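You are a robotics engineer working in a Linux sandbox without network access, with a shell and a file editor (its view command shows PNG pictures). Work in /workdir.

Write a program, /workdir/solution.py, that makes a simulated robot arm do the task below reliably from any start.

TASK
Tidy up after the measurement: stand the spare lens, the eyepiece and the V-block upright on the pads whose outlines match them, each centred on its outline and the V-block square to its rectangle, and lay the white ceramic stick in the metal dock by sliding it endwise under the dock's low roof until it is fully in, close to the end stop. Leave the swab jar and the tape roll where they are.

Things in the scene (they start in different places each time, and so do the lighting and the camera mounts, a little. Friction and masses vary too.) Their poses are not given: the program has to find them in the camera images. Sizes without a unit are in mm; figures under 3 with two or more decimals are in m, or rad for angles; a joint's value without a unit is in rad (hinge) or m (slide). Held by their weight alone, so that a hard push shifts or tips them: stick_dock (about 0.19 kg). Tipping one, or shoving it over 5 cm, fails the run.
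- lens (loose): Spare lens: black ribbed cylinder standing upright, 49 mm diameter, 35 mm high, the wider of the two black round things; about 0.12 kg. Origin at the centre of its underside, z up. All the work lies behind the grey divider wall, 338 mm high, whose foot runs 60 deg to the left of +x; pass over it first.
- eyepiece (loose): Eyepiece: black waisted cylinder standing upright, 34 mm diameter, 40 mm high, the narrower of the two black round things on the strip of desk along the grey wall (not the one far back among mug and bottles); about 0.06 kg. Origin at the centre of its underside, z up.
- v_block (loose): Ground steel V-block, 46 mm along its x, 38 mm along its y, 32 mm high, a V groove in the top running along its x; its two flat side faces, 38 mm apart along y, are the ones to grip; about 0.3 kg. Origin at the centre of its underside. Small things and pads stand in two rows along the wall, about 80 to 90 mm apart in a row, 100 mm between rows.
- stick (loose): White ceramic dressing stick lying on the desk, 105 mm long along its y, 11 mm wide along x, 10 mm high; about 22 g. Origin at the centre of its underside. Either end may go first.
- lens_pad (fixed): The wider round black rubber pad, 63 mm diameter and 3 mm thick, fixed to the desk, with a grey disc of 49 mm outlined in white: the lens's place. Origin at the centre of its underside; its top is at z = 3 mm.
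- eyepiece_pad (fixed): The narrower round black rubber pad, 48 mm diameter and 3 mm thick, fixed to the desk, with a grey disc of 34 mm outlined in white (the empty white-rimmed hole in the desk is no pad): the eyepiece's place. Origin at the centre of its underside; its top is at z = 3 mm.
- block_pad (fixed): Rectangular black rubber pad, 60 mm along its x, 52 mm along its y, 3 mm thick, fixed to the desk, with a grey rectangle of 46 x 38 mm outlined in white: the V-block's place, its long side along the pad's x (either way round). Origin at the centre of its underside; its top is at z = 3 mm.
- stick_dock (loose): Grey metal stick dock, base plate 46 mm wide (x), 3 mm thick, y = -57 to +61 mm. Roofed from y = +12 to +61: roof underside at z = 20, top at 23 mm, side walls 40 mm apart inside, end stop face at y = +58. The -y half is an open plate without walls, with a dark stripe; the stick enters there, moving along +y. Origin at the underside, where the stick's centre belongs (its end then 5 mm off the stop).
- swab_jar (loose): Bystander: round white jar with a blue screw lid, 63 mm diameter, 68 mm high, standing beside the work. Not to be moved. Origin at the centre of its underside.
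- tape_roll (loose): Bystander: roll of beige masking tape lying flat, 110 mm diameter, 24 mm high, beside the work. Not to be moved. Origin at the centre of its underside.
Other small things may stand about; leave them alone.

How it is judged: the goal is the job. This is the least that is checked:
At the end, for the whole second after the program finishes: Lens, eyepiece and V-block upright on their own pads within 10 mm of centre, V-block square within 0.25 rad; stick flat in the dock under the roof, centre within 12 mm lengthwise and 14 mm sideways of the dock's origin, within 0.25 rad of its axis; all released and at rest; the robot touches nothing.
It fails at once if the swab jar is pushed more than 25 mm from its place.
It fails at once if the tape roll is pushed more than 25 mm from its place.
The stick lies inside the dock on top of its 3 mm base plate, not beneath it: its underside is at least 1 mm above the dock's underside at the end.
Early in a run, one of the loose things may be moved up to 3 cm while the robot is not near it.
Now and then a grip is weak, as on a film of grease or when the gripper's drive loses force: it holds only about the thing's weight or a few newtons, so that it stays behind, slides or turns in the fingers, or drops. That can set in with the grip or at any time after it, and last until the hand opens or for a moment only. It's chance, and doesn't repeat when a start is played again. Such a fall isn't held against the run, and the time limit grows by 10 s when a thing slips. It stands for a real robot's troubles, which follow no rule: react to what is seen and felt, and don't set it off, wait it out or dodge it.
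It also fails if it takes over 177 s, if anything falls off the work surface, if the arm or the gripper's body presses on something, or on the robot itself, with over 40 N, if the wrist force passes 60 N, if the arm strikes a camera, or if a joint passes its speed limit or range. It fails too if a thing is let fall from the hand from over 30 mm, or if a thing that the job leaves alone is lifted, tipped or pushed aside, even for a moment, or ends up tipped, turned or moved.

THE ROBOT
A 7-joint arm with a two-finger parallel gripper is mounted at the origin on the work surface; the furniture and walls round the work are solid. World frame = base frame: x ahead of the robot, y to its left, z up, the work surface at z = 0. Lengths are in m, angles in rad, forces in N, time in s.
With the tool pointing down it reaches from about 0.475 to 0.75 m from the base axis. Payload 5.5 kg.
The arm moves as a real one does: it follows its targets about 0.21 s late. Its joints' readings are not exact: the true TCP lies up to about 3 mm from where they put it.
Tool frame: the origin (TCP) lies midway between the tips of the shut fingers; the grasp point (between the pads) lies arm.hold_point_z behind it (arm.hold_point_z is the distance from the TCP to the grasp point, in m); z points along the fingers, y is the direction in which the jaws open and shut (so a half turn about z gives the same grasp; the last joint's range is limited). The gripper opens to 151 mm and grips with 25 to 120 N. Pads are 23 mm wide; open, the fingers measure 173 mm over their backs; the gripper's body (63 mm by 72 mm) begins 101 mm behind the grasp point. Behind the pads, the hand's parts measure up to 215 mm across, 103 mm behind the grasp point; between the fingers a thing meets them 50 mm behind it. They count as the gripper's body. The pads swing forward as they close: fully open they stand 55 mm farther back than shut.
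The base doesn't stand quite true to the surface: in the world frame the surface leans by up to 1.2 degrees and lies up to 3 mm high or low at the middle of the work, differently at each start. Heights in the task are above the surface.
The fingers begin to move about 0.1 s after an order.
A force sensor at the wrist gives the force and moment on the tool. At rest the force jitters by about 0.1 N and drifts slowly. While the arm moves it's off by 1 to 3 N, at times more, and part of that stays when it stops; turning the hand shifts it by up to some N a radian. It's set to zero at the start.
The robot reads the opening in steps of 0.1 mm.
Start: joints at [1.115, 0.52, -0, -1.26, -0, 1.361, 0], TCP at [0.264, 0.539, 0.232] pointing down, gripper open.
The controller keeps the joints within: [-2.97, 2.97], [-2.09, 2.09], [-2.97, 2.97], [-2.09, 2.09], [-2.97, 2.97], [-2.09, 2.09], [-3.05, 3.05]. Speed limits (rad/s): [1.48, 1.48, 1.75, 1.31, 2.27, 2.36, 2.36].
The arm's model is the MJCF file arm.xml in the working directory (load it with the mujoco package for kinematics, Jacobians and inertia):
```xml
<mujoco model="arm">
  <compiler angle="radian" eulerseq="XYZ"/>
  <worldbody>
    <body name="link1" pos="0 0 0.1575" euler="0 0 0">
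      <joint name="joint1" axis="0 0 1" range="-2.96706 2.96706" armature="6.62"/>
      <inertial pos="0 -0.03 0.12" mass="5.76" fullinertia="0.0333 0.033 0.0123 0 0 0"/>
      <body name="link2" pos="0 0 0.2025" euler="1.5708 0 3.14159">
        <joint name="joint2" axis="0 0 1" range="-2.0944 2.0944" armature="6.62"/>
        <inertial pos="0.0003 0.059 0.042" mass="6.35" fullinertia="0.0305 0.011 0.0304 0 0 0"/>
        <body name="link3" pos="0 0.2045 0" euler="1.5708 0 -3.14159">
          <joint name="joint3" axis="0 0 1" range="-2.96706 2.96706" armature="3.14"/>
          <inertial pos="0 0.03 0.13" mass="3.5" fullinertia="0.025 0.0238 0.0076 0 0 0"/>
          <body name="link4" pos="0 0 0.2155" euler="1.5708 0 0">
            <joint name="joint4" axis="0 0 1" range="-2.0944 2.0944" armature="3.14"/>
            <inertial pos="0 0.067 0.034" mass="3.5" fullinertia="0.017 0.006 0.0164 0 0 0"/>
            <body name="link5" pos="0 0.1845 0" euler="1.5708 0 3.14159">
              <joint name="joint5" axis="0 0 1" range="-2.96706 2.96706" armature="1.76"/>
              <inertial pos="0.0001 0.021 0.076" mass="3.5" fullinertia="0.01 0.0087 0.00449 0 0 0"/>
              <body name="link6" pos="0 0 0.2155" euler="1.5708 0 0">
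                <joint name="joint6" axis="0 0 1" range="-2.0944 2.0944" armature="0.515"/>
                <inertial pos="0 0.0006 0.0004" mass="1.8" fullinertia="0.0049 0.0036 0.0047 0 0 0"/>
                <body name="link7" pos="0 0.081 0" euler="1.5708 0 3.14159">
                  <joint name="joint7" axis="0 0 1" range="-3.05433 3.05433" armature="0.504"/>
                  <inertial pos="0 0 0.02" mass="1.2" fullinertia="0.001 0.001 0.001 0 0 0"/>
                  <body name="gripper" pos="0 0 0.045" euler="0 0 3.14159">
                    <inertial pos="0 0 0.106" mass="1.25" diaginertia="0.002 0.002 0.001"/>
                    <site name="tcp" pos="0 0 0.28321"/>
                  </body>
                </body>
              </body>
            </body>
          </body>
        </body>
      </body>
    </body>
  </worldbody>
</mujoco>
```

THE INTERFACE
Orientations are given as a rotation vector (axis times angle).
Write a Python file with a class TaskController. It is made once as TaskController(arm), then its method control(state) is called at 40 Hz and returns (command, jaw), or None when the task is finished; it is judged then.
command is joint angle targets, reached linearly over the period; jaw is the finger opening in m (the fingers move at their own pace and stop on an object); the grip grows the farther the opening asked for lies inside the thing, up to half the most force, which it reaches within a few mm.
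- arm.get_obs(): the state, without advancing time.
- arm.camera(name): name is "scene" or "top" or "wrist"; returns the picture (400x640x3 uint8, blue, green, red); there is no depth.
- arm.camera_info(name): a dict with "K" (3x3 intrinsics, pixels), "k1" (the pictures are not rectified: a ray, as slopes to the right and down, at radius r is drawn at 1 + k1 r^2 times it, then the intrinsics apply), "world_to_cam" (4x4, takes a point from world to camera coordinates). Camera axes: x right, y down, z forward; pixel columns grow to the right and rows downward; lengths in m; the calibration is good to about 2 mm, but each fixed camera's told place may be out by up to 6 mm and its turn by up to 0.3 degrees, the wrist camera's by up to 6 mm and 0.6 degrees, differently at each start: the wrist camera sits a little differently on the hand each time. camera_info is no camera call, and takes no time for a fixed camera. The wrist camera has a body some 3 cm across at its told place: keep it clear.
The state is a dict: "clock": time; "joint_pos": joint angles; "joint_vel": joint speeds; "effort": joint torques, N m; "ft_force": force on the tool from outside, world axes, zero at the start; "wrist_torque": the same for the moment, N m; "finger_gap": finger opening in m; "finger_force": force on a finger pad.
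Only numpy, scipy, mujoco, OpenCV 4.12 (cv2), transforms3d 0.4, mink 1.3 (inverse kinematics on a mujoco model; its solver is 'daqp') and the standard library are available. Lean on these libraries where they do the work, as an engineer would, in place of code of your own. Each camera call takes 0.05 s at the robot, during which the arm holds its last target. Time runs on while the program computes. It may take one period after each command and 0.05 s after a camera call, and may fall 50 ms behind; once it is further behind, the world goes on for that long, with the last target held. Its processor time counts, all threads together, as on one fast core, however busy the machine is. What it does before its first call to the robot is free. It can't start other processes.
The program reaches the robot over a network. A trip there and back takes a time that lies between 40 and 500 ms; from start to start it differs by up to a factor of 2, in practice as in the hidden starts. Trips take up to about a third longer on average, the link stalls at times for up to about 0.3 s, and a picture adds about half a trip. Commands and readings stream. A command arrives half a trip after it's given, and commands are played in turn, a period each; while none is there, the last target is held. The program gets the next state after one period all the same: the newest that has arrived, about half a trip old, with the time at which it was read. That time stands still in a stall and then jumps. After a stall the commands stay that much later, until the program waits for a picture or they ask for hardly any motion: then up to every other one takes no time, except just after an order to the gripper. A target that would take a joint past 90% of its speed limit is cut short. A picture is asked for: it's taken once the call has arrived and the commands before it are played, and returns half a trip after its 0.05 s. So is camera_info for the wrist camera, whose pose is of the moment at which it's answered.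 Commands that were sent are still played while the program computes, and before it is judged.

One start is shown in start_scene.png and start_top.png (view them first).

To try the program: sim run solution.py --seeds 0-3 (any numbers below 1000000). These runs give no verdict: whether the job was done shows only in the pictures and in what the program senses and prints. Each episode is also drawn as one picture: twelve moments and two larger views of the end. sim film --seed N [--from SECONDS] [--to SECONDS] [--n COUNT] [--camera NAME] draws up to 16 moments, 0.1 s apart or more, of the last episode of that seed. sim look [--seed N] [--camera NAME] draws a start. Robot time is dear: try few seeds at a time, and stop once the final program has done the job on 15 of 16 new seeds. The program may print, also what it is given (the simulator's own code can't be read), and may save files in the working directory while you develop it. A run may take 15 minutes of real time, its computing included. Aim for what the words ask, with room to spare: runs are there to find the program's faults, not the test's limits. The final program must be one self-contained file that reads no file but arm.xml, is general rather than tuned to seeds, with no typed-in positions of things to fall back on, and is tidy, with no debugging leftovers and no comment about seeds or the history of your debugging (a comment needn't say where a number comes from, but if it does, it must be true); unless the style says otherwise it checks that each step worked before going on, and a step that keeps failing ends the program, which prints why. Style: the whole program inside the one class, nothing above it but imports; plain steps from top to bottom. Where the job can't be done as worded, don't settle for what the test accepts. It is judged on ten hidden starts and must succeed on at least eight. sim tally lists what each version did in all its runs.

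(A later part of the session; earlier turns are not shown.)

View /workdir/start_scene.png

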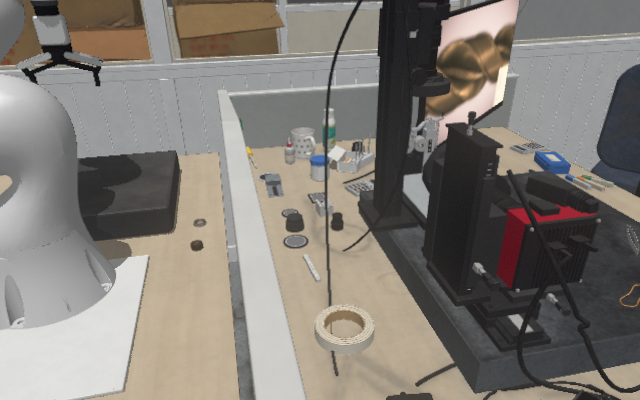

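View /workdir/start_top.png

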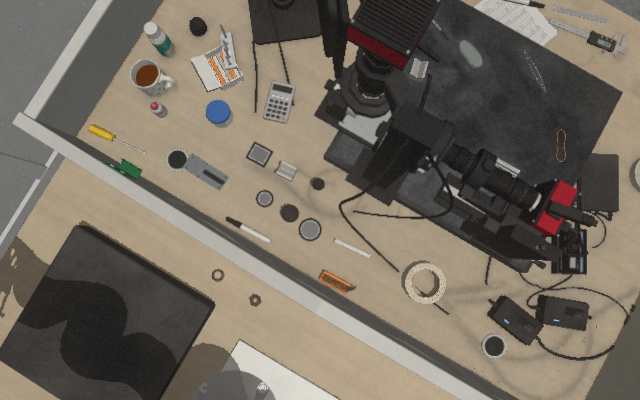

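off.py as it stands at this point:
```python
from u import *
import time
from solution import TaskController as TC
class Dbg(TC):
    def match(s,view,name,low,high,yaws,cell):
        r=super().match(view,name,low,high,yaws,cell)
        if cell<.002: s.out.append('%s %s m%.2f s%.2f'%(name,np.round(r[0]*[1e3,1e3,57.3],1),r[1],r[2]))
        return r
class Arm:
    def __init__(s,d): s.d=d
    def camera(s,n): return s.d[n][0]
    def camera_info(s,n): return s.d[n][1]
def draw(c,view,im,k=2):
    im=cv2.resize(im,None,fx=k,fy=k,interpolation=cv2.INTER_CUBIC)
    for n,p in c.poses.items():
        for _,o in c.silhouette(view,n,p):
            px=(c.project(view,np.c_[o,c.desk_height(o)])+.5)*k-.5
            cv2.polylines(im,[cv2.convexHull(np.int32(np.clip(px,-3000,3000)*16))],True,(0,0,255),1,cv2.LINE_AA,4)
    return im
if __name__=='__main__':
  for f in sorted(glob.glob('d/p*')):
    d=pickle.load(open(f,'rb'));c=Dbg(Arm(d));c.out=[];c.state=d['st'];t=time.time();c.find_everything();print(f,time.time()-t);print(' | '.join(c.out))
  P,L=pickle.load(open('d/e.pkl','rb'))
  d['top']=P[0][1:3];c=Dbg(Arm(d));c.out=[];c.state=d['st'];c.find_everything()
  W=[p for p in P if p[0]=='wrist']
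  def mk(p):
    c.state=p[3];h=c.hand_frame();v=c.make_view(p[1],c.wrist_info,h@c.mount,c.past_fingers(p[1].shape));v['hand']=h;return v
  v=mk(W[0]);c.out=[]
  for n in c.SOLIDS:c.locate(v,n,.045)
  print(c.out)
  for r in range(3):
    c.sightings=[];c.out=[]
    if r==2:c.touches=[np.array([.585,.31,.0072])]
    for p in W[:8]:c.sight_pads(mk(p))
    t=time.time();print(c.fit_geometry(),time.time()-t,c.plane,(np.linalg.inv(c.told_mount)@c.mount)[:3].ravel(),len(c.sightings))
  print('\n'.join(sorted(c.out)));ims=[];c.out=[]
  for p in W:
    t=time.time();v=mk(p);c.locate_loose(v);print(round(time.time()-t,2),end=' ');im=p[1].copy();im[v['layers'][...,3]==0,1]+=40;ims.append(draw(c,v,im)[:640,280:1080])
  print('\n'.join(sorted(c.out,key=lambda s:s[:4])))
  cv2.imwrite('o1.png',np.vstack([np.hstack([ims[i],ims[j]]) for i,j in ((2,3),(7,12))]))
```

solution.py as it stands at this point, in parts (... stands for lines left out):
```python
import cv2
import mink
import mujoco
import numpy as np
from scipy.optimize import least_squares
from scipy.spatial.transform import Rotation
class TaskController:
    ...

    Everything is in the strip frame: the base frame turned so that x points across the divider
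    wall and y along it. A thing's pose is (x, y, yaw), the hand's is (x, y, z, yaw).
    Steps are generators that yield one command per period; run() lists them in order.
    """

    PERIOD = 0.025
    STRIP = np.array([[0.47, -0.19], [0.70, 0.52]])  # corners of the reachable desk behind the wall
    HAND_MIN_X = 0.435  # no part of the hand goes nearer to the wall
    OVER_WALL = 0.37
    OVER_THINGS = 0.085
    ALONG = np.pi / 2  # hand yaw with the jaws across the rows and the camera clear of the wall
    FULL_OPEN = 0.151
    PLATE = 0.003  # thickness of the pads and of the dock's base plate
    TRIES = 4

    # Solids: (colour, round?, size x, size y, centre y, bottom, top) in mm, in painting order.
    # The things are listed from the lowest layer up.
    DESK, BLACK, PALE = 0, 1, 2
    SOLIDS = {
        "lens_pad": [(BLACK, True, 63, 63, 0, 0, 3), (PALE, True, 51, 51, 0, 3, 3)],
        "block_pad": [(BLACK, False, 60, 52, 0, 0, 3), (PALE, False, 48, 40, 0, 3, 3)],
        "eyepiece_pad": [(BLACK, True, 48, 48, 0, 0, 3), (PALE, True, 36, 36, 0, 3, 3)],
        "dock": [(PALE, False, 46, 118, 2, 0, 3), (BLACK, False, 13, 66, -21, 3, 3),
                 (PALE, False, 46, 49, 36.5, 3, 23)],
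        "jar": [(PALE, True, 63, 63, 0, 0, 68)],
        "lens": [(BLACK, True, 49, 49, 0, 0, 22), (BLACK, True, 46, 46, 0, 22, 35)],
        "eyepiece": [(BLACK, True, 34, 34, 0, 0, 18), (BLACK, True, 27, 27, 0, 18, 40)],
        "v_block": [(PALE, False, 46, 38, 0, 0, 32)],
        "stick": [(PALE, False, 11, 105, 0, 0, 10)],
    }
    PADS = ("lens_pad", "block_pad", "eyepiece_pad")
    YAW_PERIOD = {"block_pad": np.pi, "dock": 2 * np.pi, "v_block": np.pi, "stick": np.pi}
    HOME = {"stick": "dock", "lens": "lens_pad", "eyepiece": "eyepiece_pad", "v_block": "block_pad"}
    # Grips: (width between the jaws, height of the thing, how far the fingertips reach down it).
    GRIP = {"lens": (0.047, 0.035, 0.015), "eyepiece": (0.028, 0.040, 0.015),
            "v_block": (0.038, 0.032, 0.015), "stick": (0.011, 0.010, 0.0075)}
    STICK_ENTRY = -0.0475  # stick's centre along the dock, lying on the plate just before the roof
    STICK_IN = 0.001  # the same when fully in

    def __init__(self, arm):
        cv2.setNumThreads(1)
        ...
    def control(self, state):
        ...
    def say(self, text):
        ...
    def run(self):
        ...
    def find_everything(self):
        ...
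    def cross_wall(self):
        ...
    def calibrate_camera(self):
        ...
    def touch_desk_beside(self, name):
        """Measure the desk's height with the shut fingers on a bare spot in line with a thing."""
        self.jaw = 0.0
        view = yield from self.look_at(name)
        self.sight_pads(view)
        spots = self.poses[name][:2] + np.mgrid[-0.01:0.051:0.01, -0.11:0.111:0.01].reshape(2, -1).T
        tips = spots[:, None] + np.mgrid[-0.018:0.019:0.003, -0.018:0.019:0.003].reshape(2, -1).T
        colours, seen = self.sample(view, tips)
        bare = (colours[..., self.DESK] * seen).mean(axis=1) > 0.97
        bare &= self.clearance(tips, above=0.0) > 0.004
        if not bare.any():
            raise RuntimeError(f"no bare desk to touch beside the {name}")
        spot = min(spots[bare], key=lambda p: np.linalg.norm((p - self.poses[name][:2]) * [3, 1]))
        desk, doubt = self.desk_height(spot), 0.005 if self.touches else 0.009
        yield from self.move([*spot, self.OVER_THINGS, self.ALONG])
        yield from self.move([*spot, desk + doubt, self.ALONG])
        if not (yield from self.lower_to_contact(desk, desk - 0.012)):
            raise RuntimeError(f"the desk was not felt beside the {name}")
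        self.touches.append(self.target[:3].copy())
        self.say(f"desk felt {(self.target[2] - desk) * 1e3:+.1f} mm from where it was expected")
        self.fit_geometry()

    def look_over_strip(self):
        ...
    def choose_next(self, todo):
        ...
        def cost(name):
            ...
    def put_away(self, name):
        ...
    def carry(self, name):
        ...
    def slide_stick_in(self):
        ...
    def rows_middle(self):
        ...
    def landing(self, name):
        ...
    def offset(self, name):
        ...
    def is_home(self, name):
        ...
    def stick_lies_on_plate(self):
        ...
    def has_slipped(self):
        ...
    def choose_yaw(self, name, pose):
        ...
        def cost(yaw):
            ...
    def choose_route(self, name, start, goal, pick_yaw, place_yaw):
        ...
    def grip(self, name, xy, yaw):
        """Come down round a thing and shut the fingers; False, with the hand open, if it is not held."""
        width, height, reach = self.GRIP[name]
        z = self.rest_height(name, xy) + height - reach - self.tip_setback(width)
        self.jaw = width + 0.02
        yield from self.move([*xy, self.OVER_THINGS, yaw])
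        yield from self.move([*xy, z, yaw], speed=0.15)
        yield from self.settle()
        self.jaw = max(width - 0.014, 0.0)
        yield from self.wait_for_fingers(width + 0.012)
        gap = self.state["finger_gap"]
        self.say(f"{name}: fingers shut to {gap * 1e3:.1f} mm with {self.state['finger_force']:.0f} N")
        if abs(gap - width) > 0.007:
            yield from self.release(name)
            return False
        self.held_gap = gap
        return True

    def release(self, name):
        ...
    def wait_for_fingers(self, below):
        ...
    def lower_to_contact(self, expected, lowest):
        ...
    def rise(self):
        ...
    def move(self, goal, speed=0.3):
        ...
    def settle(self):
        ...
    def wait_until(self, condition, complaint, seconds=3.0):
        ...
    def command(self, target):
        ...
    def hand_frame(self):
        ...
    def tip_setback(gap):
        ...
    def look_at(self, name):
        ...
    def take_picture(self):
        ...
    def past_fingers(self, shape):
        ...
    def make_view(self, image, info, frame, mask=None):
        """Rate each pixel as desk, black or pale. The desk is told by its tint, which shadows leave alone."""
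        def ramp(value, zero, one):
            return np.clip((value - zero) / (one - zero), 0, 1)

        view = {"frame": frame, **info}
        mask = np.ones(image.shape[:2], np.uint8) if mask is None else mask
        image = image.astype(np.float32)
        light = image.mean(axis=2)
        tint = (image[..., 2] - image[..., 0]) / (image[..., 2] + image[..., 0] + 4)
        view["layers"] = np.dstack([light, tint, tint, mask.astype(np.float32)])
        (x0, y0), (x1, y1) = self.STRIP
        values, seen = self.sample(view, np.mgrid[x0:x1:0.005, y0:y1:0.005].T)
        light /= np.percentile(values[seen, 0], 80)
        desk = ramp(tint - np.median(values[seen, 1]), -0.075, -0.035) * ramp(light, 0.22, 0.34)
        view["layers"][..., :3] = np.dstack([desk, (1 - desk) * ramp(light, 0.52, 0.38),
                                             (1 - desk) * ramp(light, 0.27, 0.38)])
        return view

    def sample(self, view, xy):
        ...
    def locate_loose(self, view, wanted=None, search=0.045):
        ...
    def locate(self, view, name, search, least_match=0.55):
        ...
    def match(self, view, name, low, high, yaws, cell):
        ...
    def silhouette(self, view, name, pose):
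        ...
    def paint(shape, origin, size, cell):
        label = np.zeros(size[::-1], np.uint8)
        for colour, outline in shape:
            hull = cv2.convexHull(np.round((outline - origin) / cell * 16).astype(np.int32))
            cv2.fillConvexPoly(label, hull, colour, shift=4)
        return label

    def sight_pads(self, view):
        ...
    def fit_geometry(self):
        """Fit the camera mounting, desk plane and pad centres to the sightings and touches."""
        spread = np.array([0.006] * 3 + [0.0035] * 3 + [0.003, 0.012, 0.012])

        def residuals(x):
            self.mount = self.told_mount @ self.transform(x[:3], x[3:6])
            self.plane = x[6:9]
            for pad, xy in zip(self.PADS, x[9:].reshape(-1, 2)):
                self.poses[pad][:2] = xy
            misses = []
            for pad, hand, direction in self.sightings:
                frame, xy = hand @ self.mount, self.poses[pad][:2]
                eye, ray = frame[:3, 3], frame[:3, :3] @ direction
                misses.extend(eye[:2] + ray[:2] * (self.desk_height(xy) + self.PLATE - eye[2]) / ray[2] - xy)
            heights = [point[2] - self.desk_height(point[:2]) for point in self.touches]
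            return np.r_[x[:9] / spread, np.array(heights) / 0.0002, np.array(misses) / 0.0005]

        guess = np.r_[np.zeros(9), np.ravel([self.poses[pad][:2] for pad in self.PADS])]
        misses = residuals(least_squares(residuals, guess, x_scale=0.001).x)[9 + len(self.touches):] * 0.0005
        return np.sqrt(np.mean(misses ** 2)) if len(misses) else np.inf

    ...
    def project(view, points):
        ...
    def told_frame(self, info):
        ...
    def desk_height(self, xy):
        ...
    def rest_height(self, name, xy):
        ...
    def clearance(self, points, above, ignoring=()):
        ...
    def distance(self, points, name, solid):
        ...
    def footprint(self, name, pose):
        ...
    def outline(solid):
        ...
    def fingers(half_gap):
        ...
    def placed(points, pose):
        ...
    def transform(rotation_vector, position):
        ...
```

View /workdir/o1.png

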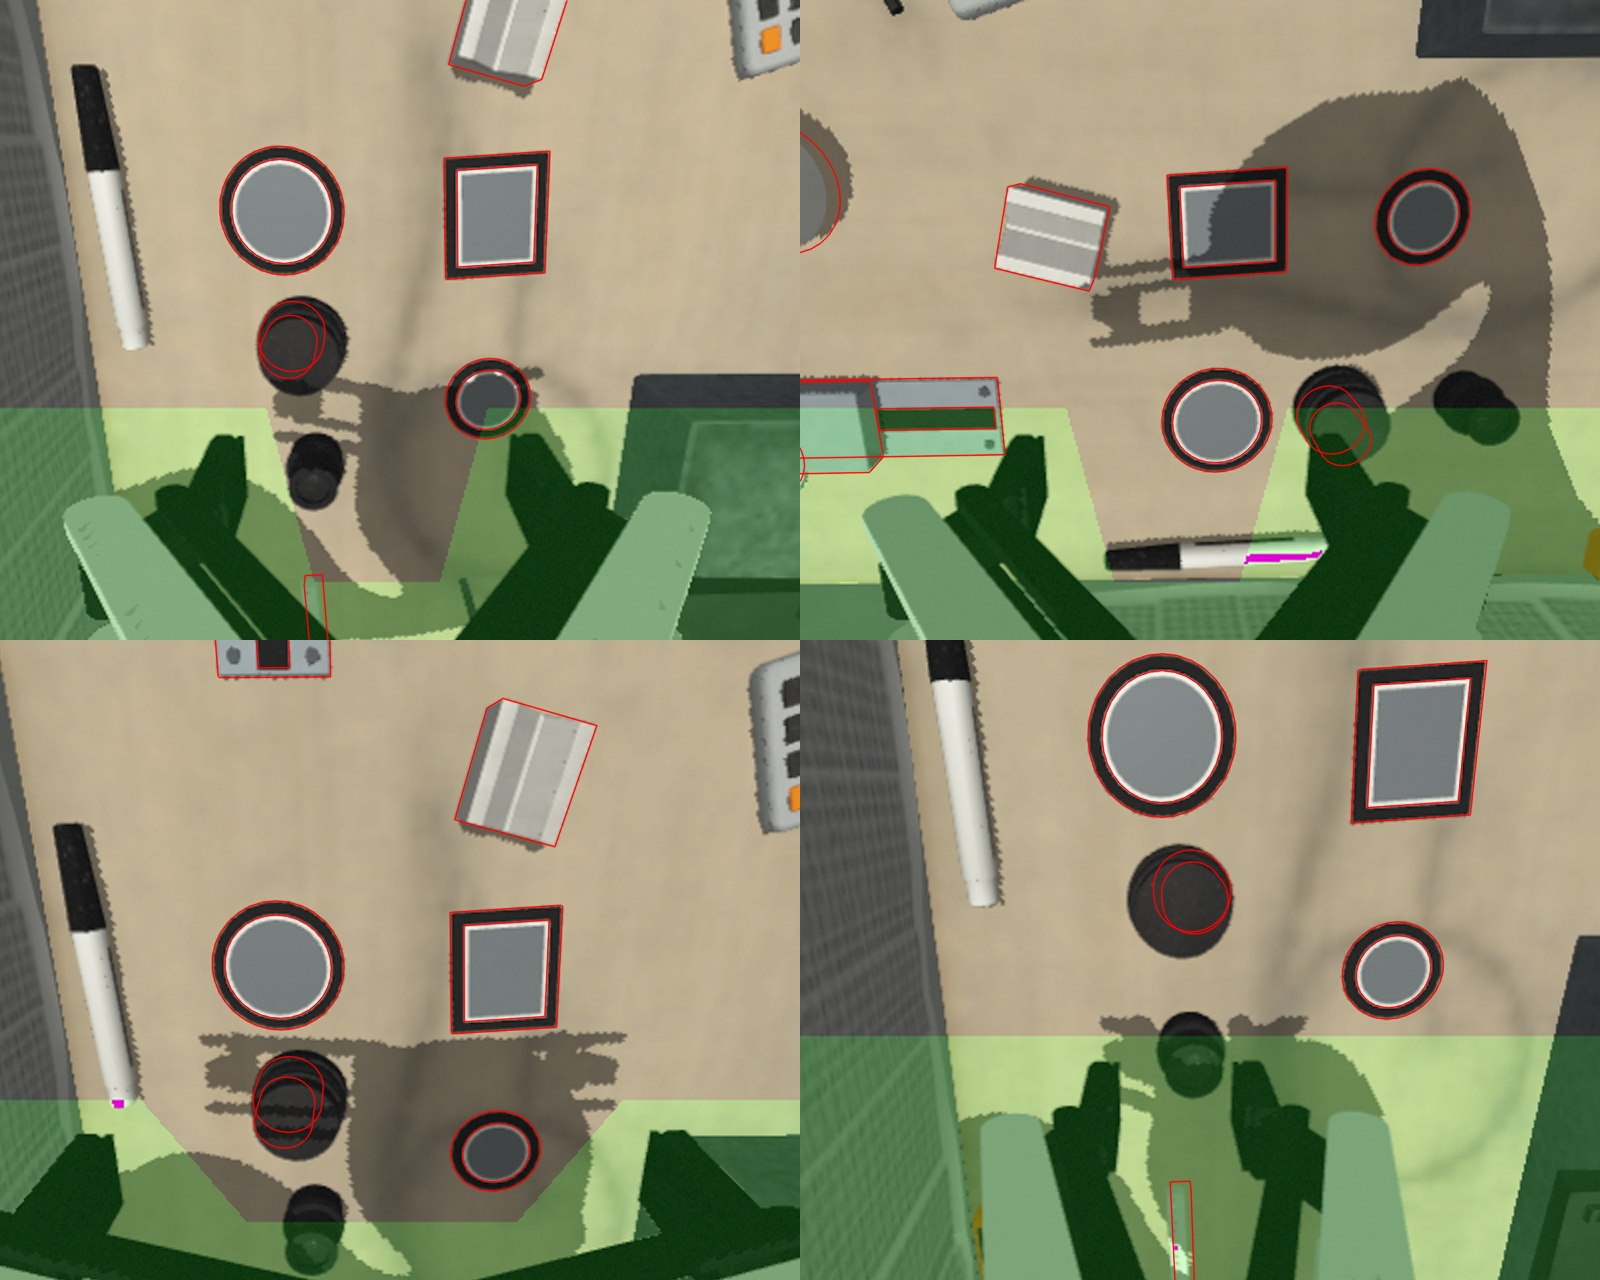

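```bash
cd /workdir; python - <<'E'
s=open('solution.py').read()
s=s.replace('''        "lens_pad": [(BLACK, True, 63, 63, 0, 0, 3), (PALE, True, 51, 51, 0, 3, 3)],
        "block_pad": [(BLACK, False, 60, 52, 0, 0, 3), (PALE, False, 48, 40, 0, 3, 3)],
        "eyepiece_pad": [(BLACK, True, 48, 48, 0, 0, 3), (PALE, True, 36, 36, 0, 3, 3)],
''','''        "lens_pad": [(BLACK, True, 63, 63, 0, 0, 3), (PALE, True, 49, 49, 0, 3, 3)],
        "block_pad": [(BLACK, False, 60, 52, 0, 0, 3), (PALE, False, 46, 38, 0, 3, 3)],
        "eyepiece_pad": [(BLACK, True, 48, 48, 0, 0, 3), (PALE, True, 34, 34, 0, 3, 3)],
        "hole": [(PALE, True, 66, 66, 0, 0, 1), (BLACK, True, 48, 48, 0, 1, 1)],
''').replace('[0.70, 0.52]','[0.70, 0.53]').replace('/ 0.0005]','/ 0.0003]').replace('* 0.0005\n','* 0.0003\n').replace('[0.003, 0.012, 0.012]','[0.004, 0.012, 0.012]').replace('else 0.009','else 0.011')
open('solution.py','w').write(s)
E
python off.py | grep -v -E "^(v_block|block_pad|lens_pad \[52[56]\..{1,3}22|eyepiece_pad)"
cat > devtail.py <<'E'


import pickle, os, time
Base=TaskController
class TaskController(Base):
    def __init__(s,arm):
        super().__init__(arm); s.log=[]; s.pics=[]; s.ms=[]
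    def control(s,st):
        r=super().control(st)
        s.log.append(np.r_[st['clock'],s.target,s.hand_frame()[:3,3],st['ft_force'],st['finger_gap'],st['finger_force'],s.jaw])
        if r is None:
            f='d/r%d_%d.pkl'%(time.time()%1e6,os.getpid()); print(f)
            pickle.dump((s.pics,np.array(s.log)),open(f,'wb'))
        return r
    def make_view(s,image,info,frame,mask=None):
        s.pics.append(dict(im=image,info=info,frame=frame,mask=mask,t=s.state['clock'],before={k:v.copy() for k,v in s.poses.items()},plane=s.plane.copy(),m=[],after={}))
        return super().make_view(image,info,frame,mask)
    def match(s,view,name,low,high,yaws,cell):
        r=super().match(view,name,low,high,yaws,cell)
        if cell<.002: s.pics[-1]['m'].append((name,r[0].copy(),r[1],r[2])); 
        return r
    def locate(s,*a,**k):
        r=super().locate(*a,**k); s.pics[-1]['after']={k:v.copy() for k,v in s.poses.items()}; return r
E
cat > show.py <<'E'
from off import *
import sys
P,L=pickle.load(open(sys.argv[1],'rb'));c=TC(None);ims=[]
idx=[int(a) for a in sys.argv[2:]] or range(len(P))
for i in idx:
    p=P[i];c.poses=p['after'] or p['before'];c.plane=p['plane']
    print(i,'t%.1f'%p['t'],' | '.join('%s %s m%.2f s%.2f'%(n,np.round(q*[1e3,1e3,57.3],1),m,s) for n,q,m,s in p['m'][-9:]))
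    im=draw(c,{'frame':p['frame'],**p['info']},p['im'],1.5)[:400,280:680].copy();cv2.putText(im,'%d t%.0f'%(i,p['t']),(5,20),0,.6,(255,0,0),2);ims.append(im)
ims=ims[-20:];ims+=[ims[0]*0]*(-len(ims)%4)
cv2.imwrite('o1.png',np.vstack([np.hstack(ims[i:i+4]) for i in range(0,len(ims),4)]))
E
```

```text
d/p0_969_63176.pkl 1.2760882377624512
lens_pad [637.1 119.    0. ] m0.60 s1.00 | block_pad [538.8 160.3 -84.7] m0.58 s1.00 | eyepiece_pad [531.6 233.5   0. ] m0.47 s1.00 | hole [512.1 498.3   0. ] m0.88 s1.00 | dock [542.3 -40.4   1.6] m0.88 s1.00 | jar [663.  445.9   0. ] m0.79 s1.00 | lens [634.2 303.4   0. ] m0.54 s1.00 | eyepiece [638.9 217.8   0. ] m0.41 s1.00 | v_block [531.9  75.1  79.7] m0.84 s1.00 | stick [535.  396.9  -5.2] m0.68 s1.00
d/p1_968_63344.pkl 1.2443580627441406
lens_pad [631.9 297.7   0. ] m0.56 s1.00 | block_pad [624.2 130.6 -79.3] m0.58 s1.00 | eyepiece_pad [518.5 150.2   0. ] m0.47 s1.00 | hole [501.4 494.5   0. ] m0.87 s1.00 | dock [517.7 392.1   1.2] m0.86 s1.00 | jar [671.2 438.4   0. ] m0.83 s1.00 | lens [624.5 210.5   0. ] m0.55 s1.00 | eyepiece [703.  -54.6   0. ] m0.60 s1.00 | v_block [528.4 233.7  90.3] m0.79 s1.00 | stick [521.8 -46.2   0.2] m0.68 s1.00
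d/p2_970_63594.pkl 1.2812309265136719
lens_pad [530.7  66.4   0. ] m0.60 s1.00 | block_pad [521.6 228.1 -92.7] m0.54 s1.00 | eyepiece_pad [632.4 201.8   0. ] m0.47 s1.00 | hole [510.2 487.5   0. ] m0.88 s1.00 | dock [536.2 -46.9   2. ] m0.86 s1.00 | jar [653.8 441.1   0. ] m0.84 s1.00 | lens [633.  108.2   0. ] m0.52 s1.00 | eyepiece [528.  146.1   0. ] m0.33 s1.00 | v_block [644.2 293.   90. ] m0.75 s1.00 | stick [519.  389.9  -6.9] m0.62 s1.00
d/p3_967_64010.pkl 1.2738447189331055
lens_pad [530.1 224.    0. ] m0.56 s1.00 | block_pad [640.  220.9 -87.4] m0.57 s1.00 | eyepiece_pad [642.2 119.9   0. ] m0.48 s1.00 | hole [512.5 496.6   0. ] m0.85 s1.00 | dock [534.7 405.8   0. ] m0.88 s1.00 | jar [660.  454.6   0. ] m0.85 s1.00 | lens [538.  154.9   0. ] m0.58 s1.00 | eyepiece [542.   68.2   0. ] m0.51 s1.00 | v_block [637.2 309.   76.5] m0.79 s1.00 | stick [539.  -53.5   2.8] m0.65 s1.00
d/p4_1002_69190.pkl 1.3054628372192383
lens_pad [528.2 148.9   0. ] m0.58 s1.00 | block_pad [532.3 227.   80.1] m0.55 s1.00 | eyepiece_pad [635.9 126.    0. ] m0.48 s1.00 | hole [508.9 491.8   0. ] m0.89 s1.00 | dock [526.9 -53.2  -4.4] m0.86 s1.00 | jar [652.8 445.8   0. ] m0.75 s1.00 | lens [627.9 202.9   0. ] m0.52 s1.00 | eyepiece [708.5   6.7   0. ] m0.57 s1.00 | v_block [625.6 302.9  82.9] m0.76 s1.00 | stick [528.  404.2   3.1] m0.67 s1.00
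d/p5_999_69483.pkl 1.3171584606170654
lens_pad [635.4 122.3   0. ] m0.62 s1.00 | block_pad [527.9 158.7  81.4] m0.57 s1.00 | eyepiece_pad [521.1  72.9   0. ] m0.51 s1.00 | hole [504.6 488.7   0. ] m0.88 s1.00 | dock [534.3 -46.    5.5] m0.87 s1.00 | jar [661.5 440.2   0. ] m0.78 s1.00 | lens [524.3 235.5   0. ] m0.53 s1.00 | eyepiece [703.3 -60.9   0. ] m0.61 s1.00 | v_block [636.  301.8  89.2] m0.75 s1.00 | stick [521.  389.1   1.7] m0.68 s1.00
['lens_pad [522.8 214.1   0. ] m0.71 s1.00', 'block_pad [633.4 211.8 -86.9] m0.79 s1.00', 'eyepiece_pad [636.3 110.7   0. ] m0.74 s1.00', 'hole [502.4 487.    0. ] m0.88 s0.86', 'dock [525.6 396.9   0.1] m0.91 s1.00', 'jar [652.5 446.8   0. ] m0.94 s1.00', 'lens [531.3 147.2   0. ] m0.68 s1.00', 'eyepiece [537.3  72.7   0. ] m0.72 s1.00', 'v_block [630.  300.7  75.8] m0.88 s1.00', 'stick [531.5 -67.1   0.4] m0.69 s0.27']
0.0001084487637702408 0.013374805450439453 [ 0.0042 -0.0039  0.0044] [ 1.     -0.004   0.009  -0.003   0.004   1.     -0.003  -0.0041 -0.009   0.003   1.      0.0018] 18
9.6047952569875e-05 0.012746572494506836 [ 0.0042 -0.0036  0.0062] [ 0.9999 -0.0041  0.0094 -0.0031  0.0042  1.     -0.003  -0.0042 -0.0093  0.003   1.      0.0018] 18
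9.346984980592221e-05 0.013285398483276367 [ 0.0061 -0.0034  0.0078] [ 0.9999 -0.0042  0.0094 -0.0031  0.0042  1.     -0.0029 -0.0035 -0.0093  0.003   1.      0.0002] 18
0.2 0.11 0.08 0.21 0.09 0.08 0.08 0.08 0.08 0.07 0.07 0.07 0.02 0.09 0.09 dock [529.1 401.8   0.6] m0.90 s1.00
dock [529.5 401.9   0.4] m0.93 s0.98
dock [528.9 401.9   0.4] m0.94 s0.31
eyepiece [540.2  82.    0. ] m0.69 s1.00
eyepiece [539.   81.6   0. ] m0.73 s0.96
eyepiece [537.9  81.4   0. ] m0.88 s0.41
eyepiece [539.3  81.    0. ] m0.87 s0.31
eyepiece [540.2  80.1   0. ] m0.81 s0.35
eyepiece [540.   80.3   0. ] m0.80 s0.19
eyepiece [540.1  82.9   0. ] m0.70 s1.00
lens [534.5 155.7   0. ] m0.64 s1.00
lens [534.9 155.7   0. ] m0.68 s1.00
lens [533.3 154.1   0. ] m0.89 s0.33
lens [536.1 153.8   0. ] m0.66 s1.00
lens [535.1 153.2   0. ] m0.85 s0.67
lens [532.8 155.    0. ] m0.85 s0.62
lens [534.8 156.2   0. ] m0.68 s1.00
lens [532.8 155.2   0. ] m0.84 s0.30
lens [533.9 155.7   0. ] m0.67 s1.00
stick [533.9 -57.   -0.4] m0.68 s0.26
stick [535.4 -56.6   3.4] m0.86 s0.57
stick [536.2 -56.    3.5] m0.75 s0.55
stick [536.3 -56.    3.3] m0.74 s0.84
```

```bash
cd /workdir; cat > a5.py <<'E'
from off import *
o=[]
for f in sorted(glob.glob('d/p*'))[1:5:3]:
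    d=pickle.load(open(f,'rb'));c=TC(None);i=d['top'][1];v=c.make_view(d['top'][0],i,c.told_frame(i))
    o.append(cv2.resize(v['layers'][100:280,150:400,:3],None,fx=3,fy=3,interpolation=0))
P,L=pickle.load(open('d/e.pkl','rb'));W=[p for p in P if p[0]=='wrist']
for p in (W[3],W[12]):
    i=p[2];v=c.make_view(p[1],i,c.told_frame(i));o.append(cv2.resize(v['layers'][70:250,270:520,:3],None,fx=3,fy=3,interpolation=0))
cv2.imwrite('o1.png',np.vstack([np.hstack(o[:2]),np.hstack(o[2:])])*255)
E
python a5.py
```

View /workdir/o1.png

```text
[ WARN:0@0.354] global loadsave.cpp:1063 imwrite_ Unsupported depth image for selected encoder is fallbacked to CV_8U.
```

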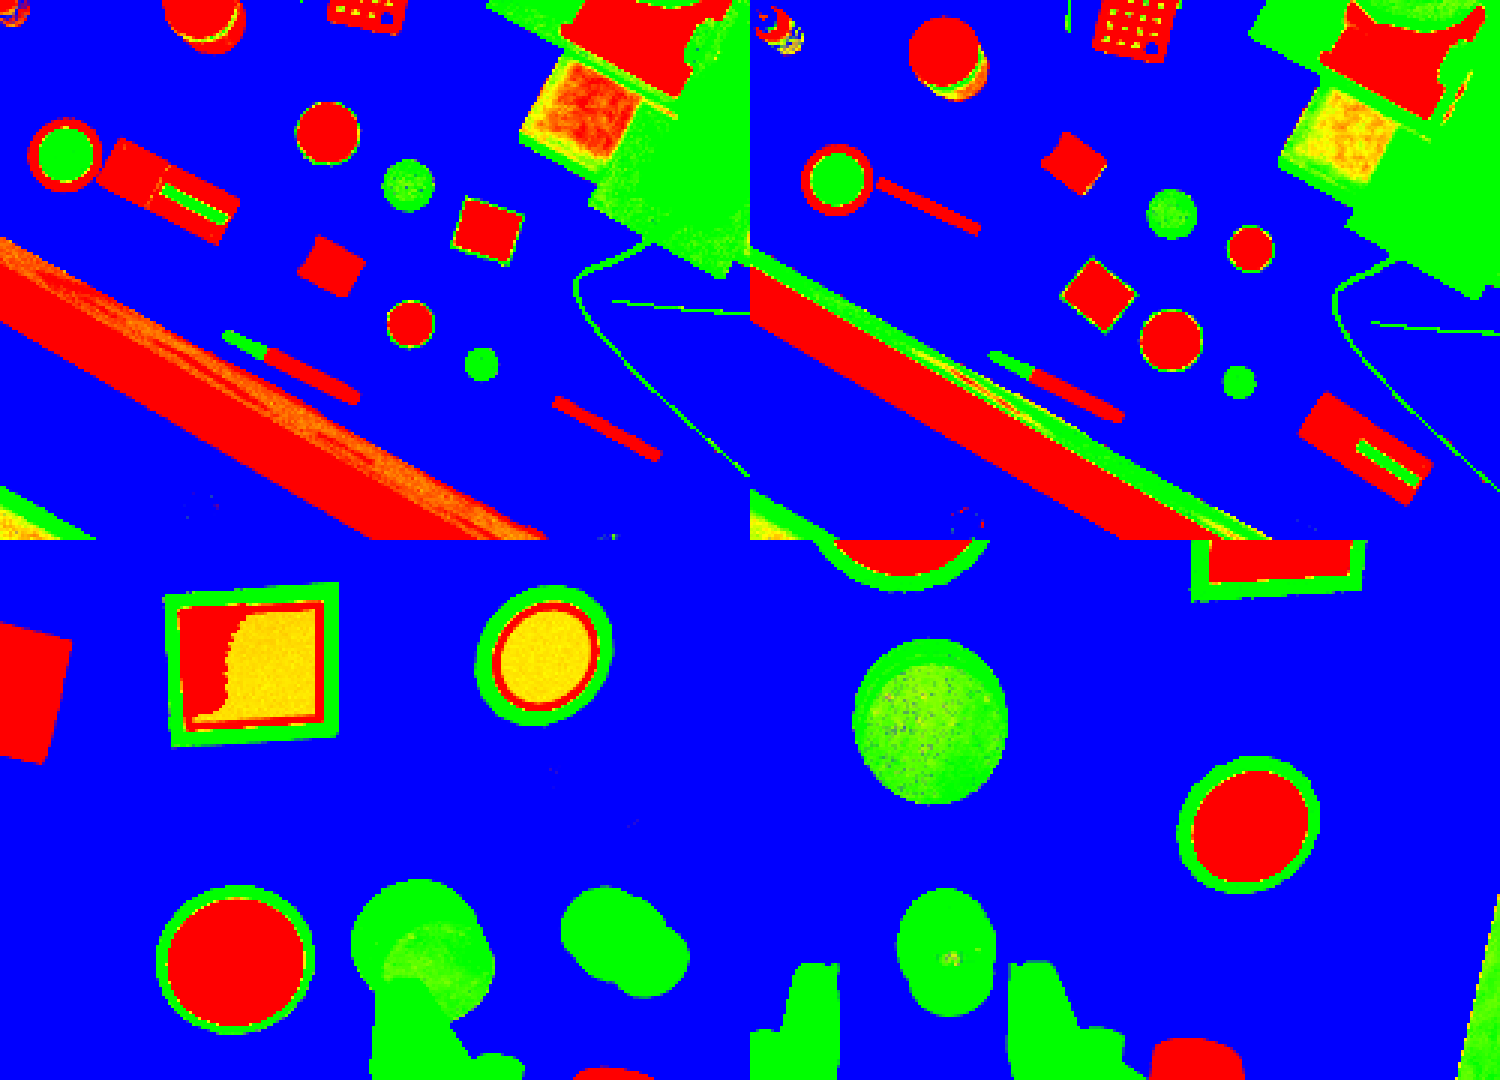

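```bash
cd /workdir; python - <<'E'
s=open('solution.py').read()
s=s.replace('''        view["layers"][..., :3] = np.dstack([desk, (1 - desk) * ramp(light, 0.52, 0.38),
                                             (1 - desk) * ramp(light, 0.27, 0.38)])
''','''        ratings = np.dstack([desk, (1 - desk) * ramp(light, 0.52, 0.38), (1 - desk) * ramp(light, 0.27, 0.38)])
        # A pixel on a black edge takes its tint from the brighter side, so it is shared out by brightness.
        darkest, brightest = cv2.erode(light, None), cv2.dilate(light, None)
        share = ((brightest - light) / (brightest - darkest + 1e-3) * (darkest < 0.33) * (brightest > 0.45))[..., None]
        view["layers"][..., :3] = ratings * (1 - share) + np.eye(3, dtype=np.float32)[self.BLACK] * share
''')
s=s.replace('''            hull = cv2.convexHull(np.round((outline - origin) / cell * 16).astype(np.int32))
''','''            points = (outline - origin) / cell
            points -= 0.4 * np.sign(points - points.mean(axis=0))  # the fill also draws its border
            hull = cv2.convexHull(np.round(points * 16).astype(np.int32))
''').replace('[0.70, 0.53]','[0.685, 0.53]')
open('solution.py','w').write(s)
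E
python off.py | grep -v -E "^(v_block|block_pad|lens_pad \[52[56]\..{1,3}22|eyepiece_pad)"
cat > a6.py <<'E'
from off import *
d=pickle.load(open(sorted(glob.glob('d/p*'))[0],'rb'))
P,L=pickle.load(open('d/e.pkl','rb'))
d['top']=P[0][1:3];c=Dbg(Arm(d));c.out=[];c.state=d['st'];c.find_everything()
W=[p for p in P if p[0]=='wrist']
def mk(p):
    c.state=p[3];h=c.hand_frame();v=c.make_view(p[1],c.wrist_info,h@c.mount,c.past_fingers(p[1].shape));v['hand']=h;return v
c.touches=[np.array([.585,.31,.0072])]
for r in range(2):
    c.sightings=[]
    for p in W[:8]:c.sight_pads(mk(p))
    c.fit_geometry()
o=[]
for n,ii in (('lens',(2,3,4,7,12)),('eyepiece',(2,3,7,12,13))):
  row=[]
  for i in ii:
    v=mk(W[i]);c.locate_loose(v);x,y=c.project(v,np.r_[c.poses[n][:2],.02]).astype(int)
    im=draw(c,v,(255*(W[i][1]/255)**.5).astype(np.uint8),4);im=cv2.copyMakeBorder(im,160,160,160,160,0);row.append(im[y*4:y*4+320,x*4:x*4+320])
  o.append(np.hstack(row))
cv2.imwrite('o1.png',np.vstack(o))
E
python a6.py
```

View /workdir/o1.png

```text
d/p0_969_63176.pkl 1.29787015914917
lens_pad [637.  118.6   0. ] m0.74 s1.00 | block_pad [538.7 160.3 -83.9] m0.72 s1.00 | eyepiece_pad [531.5 232.9   0. ] m0.65 s1.00 | hole [512.  498.3   0. ] m0.79 s1.00 | dock [542.4 -40.6   1.6] m0.88 s1.00 | jar [662.9 445.8   0. ] m0.79 s1.00 | lens [634.  302.9   0. ] m0.74 s1.00 | eyepiece [638.8 217.5   0. ] m0.65 s1.00 | v_block [531.9  75.   80. ] m0.86 s1.00 | stick [535.3 397.1  -6.1] m0.67 s1.00
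d/p1_968_63344.pkl 1.290034294128418
lens_pad [631.7 297.3   0. ] m0.72 s1.00 | block_pad [624.3 130.6 -79.1] m0.73 s1.00 | eyepiece_pad [518.7 149.8   0. ] m0.65 s1.00 | hole [501.1 494.5   0. ] m0.82 s1.00 | dock [517.7 392.1   1.6] m0.88 s1.00 | jar [671.2 438.2   0. ] m0.84 s1.00 | lens [624.3 210.7   0. ] m0.76 s1.00 | eyepiece [517.9  77.5   0. ] m0.71 s1.00 | v_block [528.6 233.6 -89.3] m0.82 s1.00 | stick [521.5 -46.5   0.5] m0.73 s1.00
d/p2_970_63594.pkl 1.284231185913086
lens_pad [530.8  66.2   0. ] m0.75 s1.00 | block_pad [521.6 228.2  86. ] m0.72 s1.00 | eyepiece_pad [632.3 201.5   0. ] m0.64 s1.00 | hole [510.3 487.6   0. ] m0.81 s1.00 | dock [536.4 -46.9   1.9] m0.88 s1.00 | jar [653.8 441.    0. ] m0.85 s1.00 | lens [632.9 108.1   0. ] m0.74 s1.00 | eyepiece [527.9 145.7   0. ] m0.65 s1.00 | v_block [644.2 292.9 -89.5] m0.77 s1.00 | stick [519.4 390.5  -7.3] m0.63 s1.00
d/p3_967_64010.pkl 1.2780373096466064
lens_pad [530.  223.7   0. ] m0.71 s1.00 | block_pad [639.7 220.8 -87. ] m0.71 s1.00 | eyepiece_pad [642.4 119.8   0. ] m0.66 s1.00 | hole [512.4 496.8   0. ] m0.78 s1.00 | dock [534.7 405.6  -0.2] m0.88 s1.00 | jar [660.  454.7   0. ] m0.87 s1.00 | lens [538.1 154.6   0. ] m0.78 s1.00 | eyepiece [542.   67.6   0. ] m0.73 s1.00 | v_block [637.3 309.   76.9] m0.82 s1.00 | stick [538.5 -53.4   2.8] m0.70 s1.00
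d/p4_1002_69190.pkl 1.3012104034423828
lens_pad [528.1 148.8   0. ] m0.75 s1.00 | block_pad [532.4 226.9  80. ] m0.73 s1.00 | eyepiece_pad [635.8 125.9   0. ] m0.68 s1.00 | hole [508.9 491.9   0. ] m0.81 s1.00 | dock [526.9 -53.2  -4.4] m0.87 s1.00 | jar [652.6 445.6   0. ] m0.74 s1.00 | lens [628. 203.   0.] m0.74 s1.00 | eyepiece [524.4  76.5   0. ] m0.70 s1.00 | v_block [625.6 302.8  83.2] m0.79 s1.00 | stick [528.5 403.6   3.1] m0.71 s1.00
d/p5_999_69483.pkl 1.3069539070129395
lens_pad [635.2 122.3   0. ] m0.76 s1.00 | block_pad [527.9 158.6  81.5] m0.73 s1.00 | eyepiece_pad [521.2  72.8   0. ] m0.69 s1.00 | hole [504.6 488.7   0. ] m0.83 s1.00 | dock [534.3 -46.1   5.3] m0.88 s1.00 | jar [661.4 440.1   0. ] m0.79 s1.00 | lens [524.5 235.3   0. ] m0.75 s1.00 | eyepiece [632.3 207.3   0. ] m0.69 s1.00 | v_block [635.8 301.4 -90.7] m0.77 s1.00 | stick [521.4 388.3   1.7] m0.70 s1.00
['lens_pad [522.6 213.9   0. ] m0.81 s1.00', 'block_pad [633.3 211.9 -86.7] m0.83 s1.00', 'eyepiece_pad [636.1 110.7   0. ] m0.79 s1.00', 'hole [502.2 486.5   0. ] m0.82 s0.88', 'dock [525.6 396.6   0.6] m0.90 s1.00', 'jar [652.5 446.8   0. ] m0.94 s1.00', 'lens [531.3 147.1   0. ] m0.81 s1.00', 'eyepiece [537.2  72.2   0. ] m0.81 s1.00', 'v_block [630.  300.7  76. ] m0.90 s1.00', 'stick [532.2 -66.5   1.5] m0.70 s0.27']
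9.425533158508653e-05 0.016390562057495117 [ 0.0043 -0.0051  0.006 ] [ 0.9999 -0.0048  0.0094 -0.0031  0.0048  1.     -0.0029 -0.0042 -0.0094  0.003   1.      0.0019] 18
0.00010828084801754899 0.012981176376342773 [ 0.0043 -0.0059  0.0051] [ 0.9999 -0.0043  0.0096 -0.0032  0.0043  1.     -0.0027 -0.0043 -0.0096  0.0028  1.      0.0019] 18
0.00010994362970934858 0.013873577117919922 [ 0.0062 -0.0054  0.0075] [ 0.9999 -0.0045  0.0096 -0.0032  0.0045  1.     -0.0027 -0.0037 -0.0095  0.0027  1.      0.0002] 18
0.22 0.12 0.1 0.23 0.1 0.09 0.08 0.09 0.09 0.08 0.08 0.08 0.03 0.1 0.09 dock [529.2 401.7   0.4] m0.92 s1.00
dock [529.6 401.8   0.4] m0.95 s0.98
dock [529.4 402.    0.4] m0.91 s0.32
eyepiece [540.2  81.6   0. ] m0.80 s1.00
eyepiece [540.   82.2   0. ] m0.84 s0.99
eyepiece [538.9  81.8   0. ] m0.89 s0.44
eyepiece [539.2  81.8   0. ] m0.89 s0.32
eyepiece [540.2  81.6   0. ] m0.86 s0.37
eyepiece [540.3  81.5   0. ] m0.84 s0.21
eyepiece [540.1  82.9   0. ] m0.85 s1.00
lens [534.5 155.8   0. ] m0.79 s1.00
lens [535.  155.8   0. ] m0.80 s1.00
lens [534.6 154.3   0. ] m0.88 s0.35
lens [536.2 153.6   0. ] m0.80 s1.00
lens [535.6 154.1   0. ] m0.87 s0.71
lens [533.7 155.5   0. ] m0.87 s0.64
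lens [534.9 156.2   0. ] m0.78 s1.00
lens [533.7 155.8   0. ] m0.84 s0.32
lens [533.9 155.8   0. ] m0.78 s1.00
stick [534.5 -56.1   0.5] m0.70 s0.27
stick [535.8 -56.1   3.3] m0.88 s0.59
stick [536.1 -55.6   3. ] m0.81 s0.56
stick [536.2 -55.5   3.3] m0.79 s0.85
```

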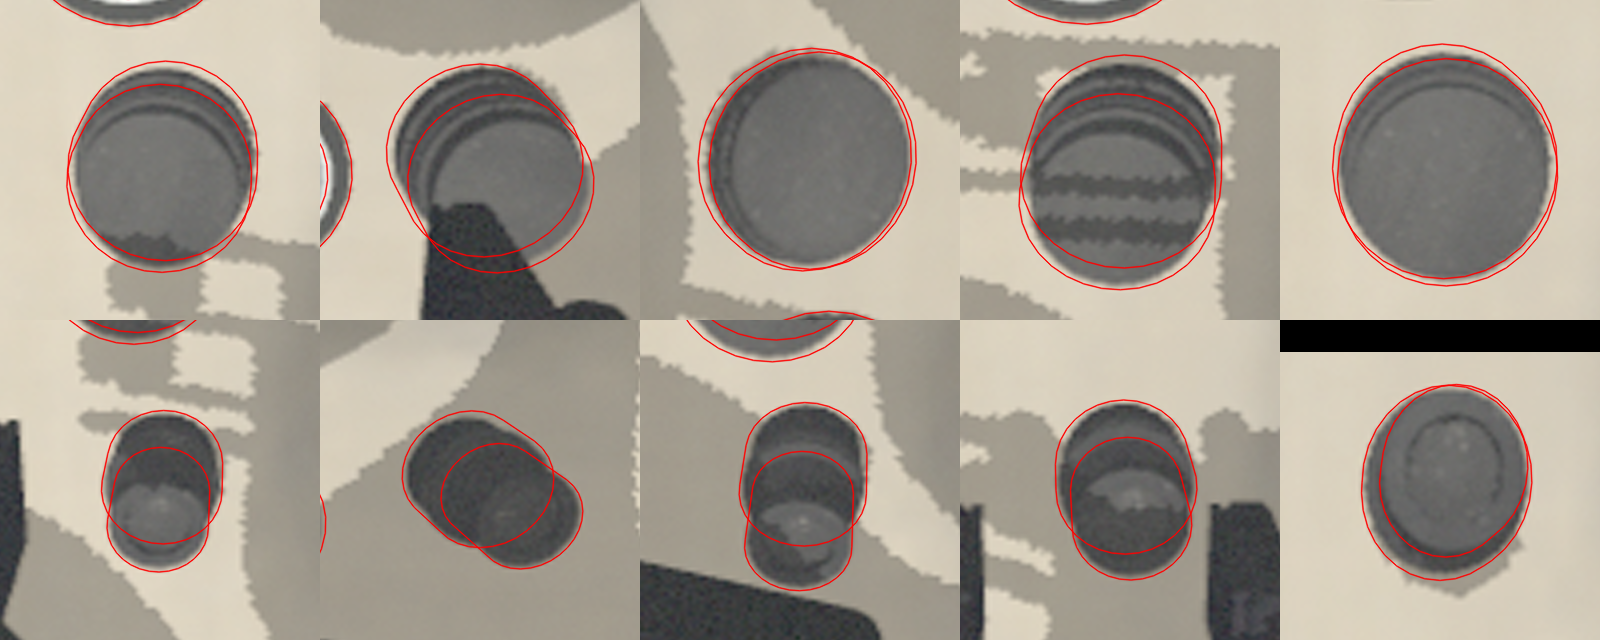

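```bash
cd /workdir; python - <<'E'
s=open('solution.py').read()
s=s.replace('(BLACK, True, 49, 49, 0, 0, 22), (BLACK, True, 46, 46, 0, 22, 35)','(BLACK, True, 46.5, 46.5, 0, 0, 27), (BLACK, True, 43, 43, 0, 27, 35)')
s=s.replace('(BLACK, True, 34, 34, 0, 0, 18), (BLACK, True, 27, 27, 0, 18, 40)','(BLACK, True, 32.5, 32.5, 0, 0, 18), (BLACK, True, 26, 26, 0, 18, 40)')
s=s.replace('"eyepiece": (0.028','"eyepiece": (0.031').replace('width - 0.014','width - 0.016')
open('solution.py','w').write(s)
E
cat solution.py devtail.py > dev.py; time sim run dev.py --seeds 0
```

```text
seed 0: ran (114.49 s, 3.9 s of it while the program computed)
  peaks (forces smoothed over 0.04 s; joint_speed as a share of its limit): {'wrist_N': 28.61, 'joint_speed': 0.65}
  printed:
      14.8 s  camera calibrated on 12 sightings, misfit 0.1 mm
      24.8 s  desk felt +4.1 mm from where it was expected
      36.1 s  desk felt -0.4 mm from where it was expected
      48.3 s  stick: fingers shut to 4.7 mm with 60 N
      58.5 s  stick felt to land, +0.5 mm from the expected height
      64.4 s  stick: fingers shut to 4.9 mm with 52 N
      69.8 s  stick at (-0.7, -0.7) mm, +0.02 rad from the dock
      74.9 s  v_block: fingers shut to 35.1 mm with 60 N
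      83.3 s  v_block felt to land, +0.7 mm from the expected height
      86.1 s  v_block at (-0.7, +0.0) mm, -0.01 rad from the block_pad
      91.1 s  lens: fingers shut to 39.4 mm with 60 N
      97.5 s  lens: fingers shut to 40.6 mm with 39 N
      98.9 s  lens slipped from the fingers
     104.4 s  lens: fingers shut to 39.2 mm with 60 N
     110.1 s  lens: fingers shut to 39.2 mm with 60 N
     113.0 s  stopped: lens at (+7.8, -65.9) mm, +0.00 rad from the lens_pad after repeated tries
    d/r224849_1305.pkl
seed 0 drawn, picture: /workdir/pics/film_8_0.png
1 run

real	1m47.082s
user	0m0.023s
sys	0m0.007s
```

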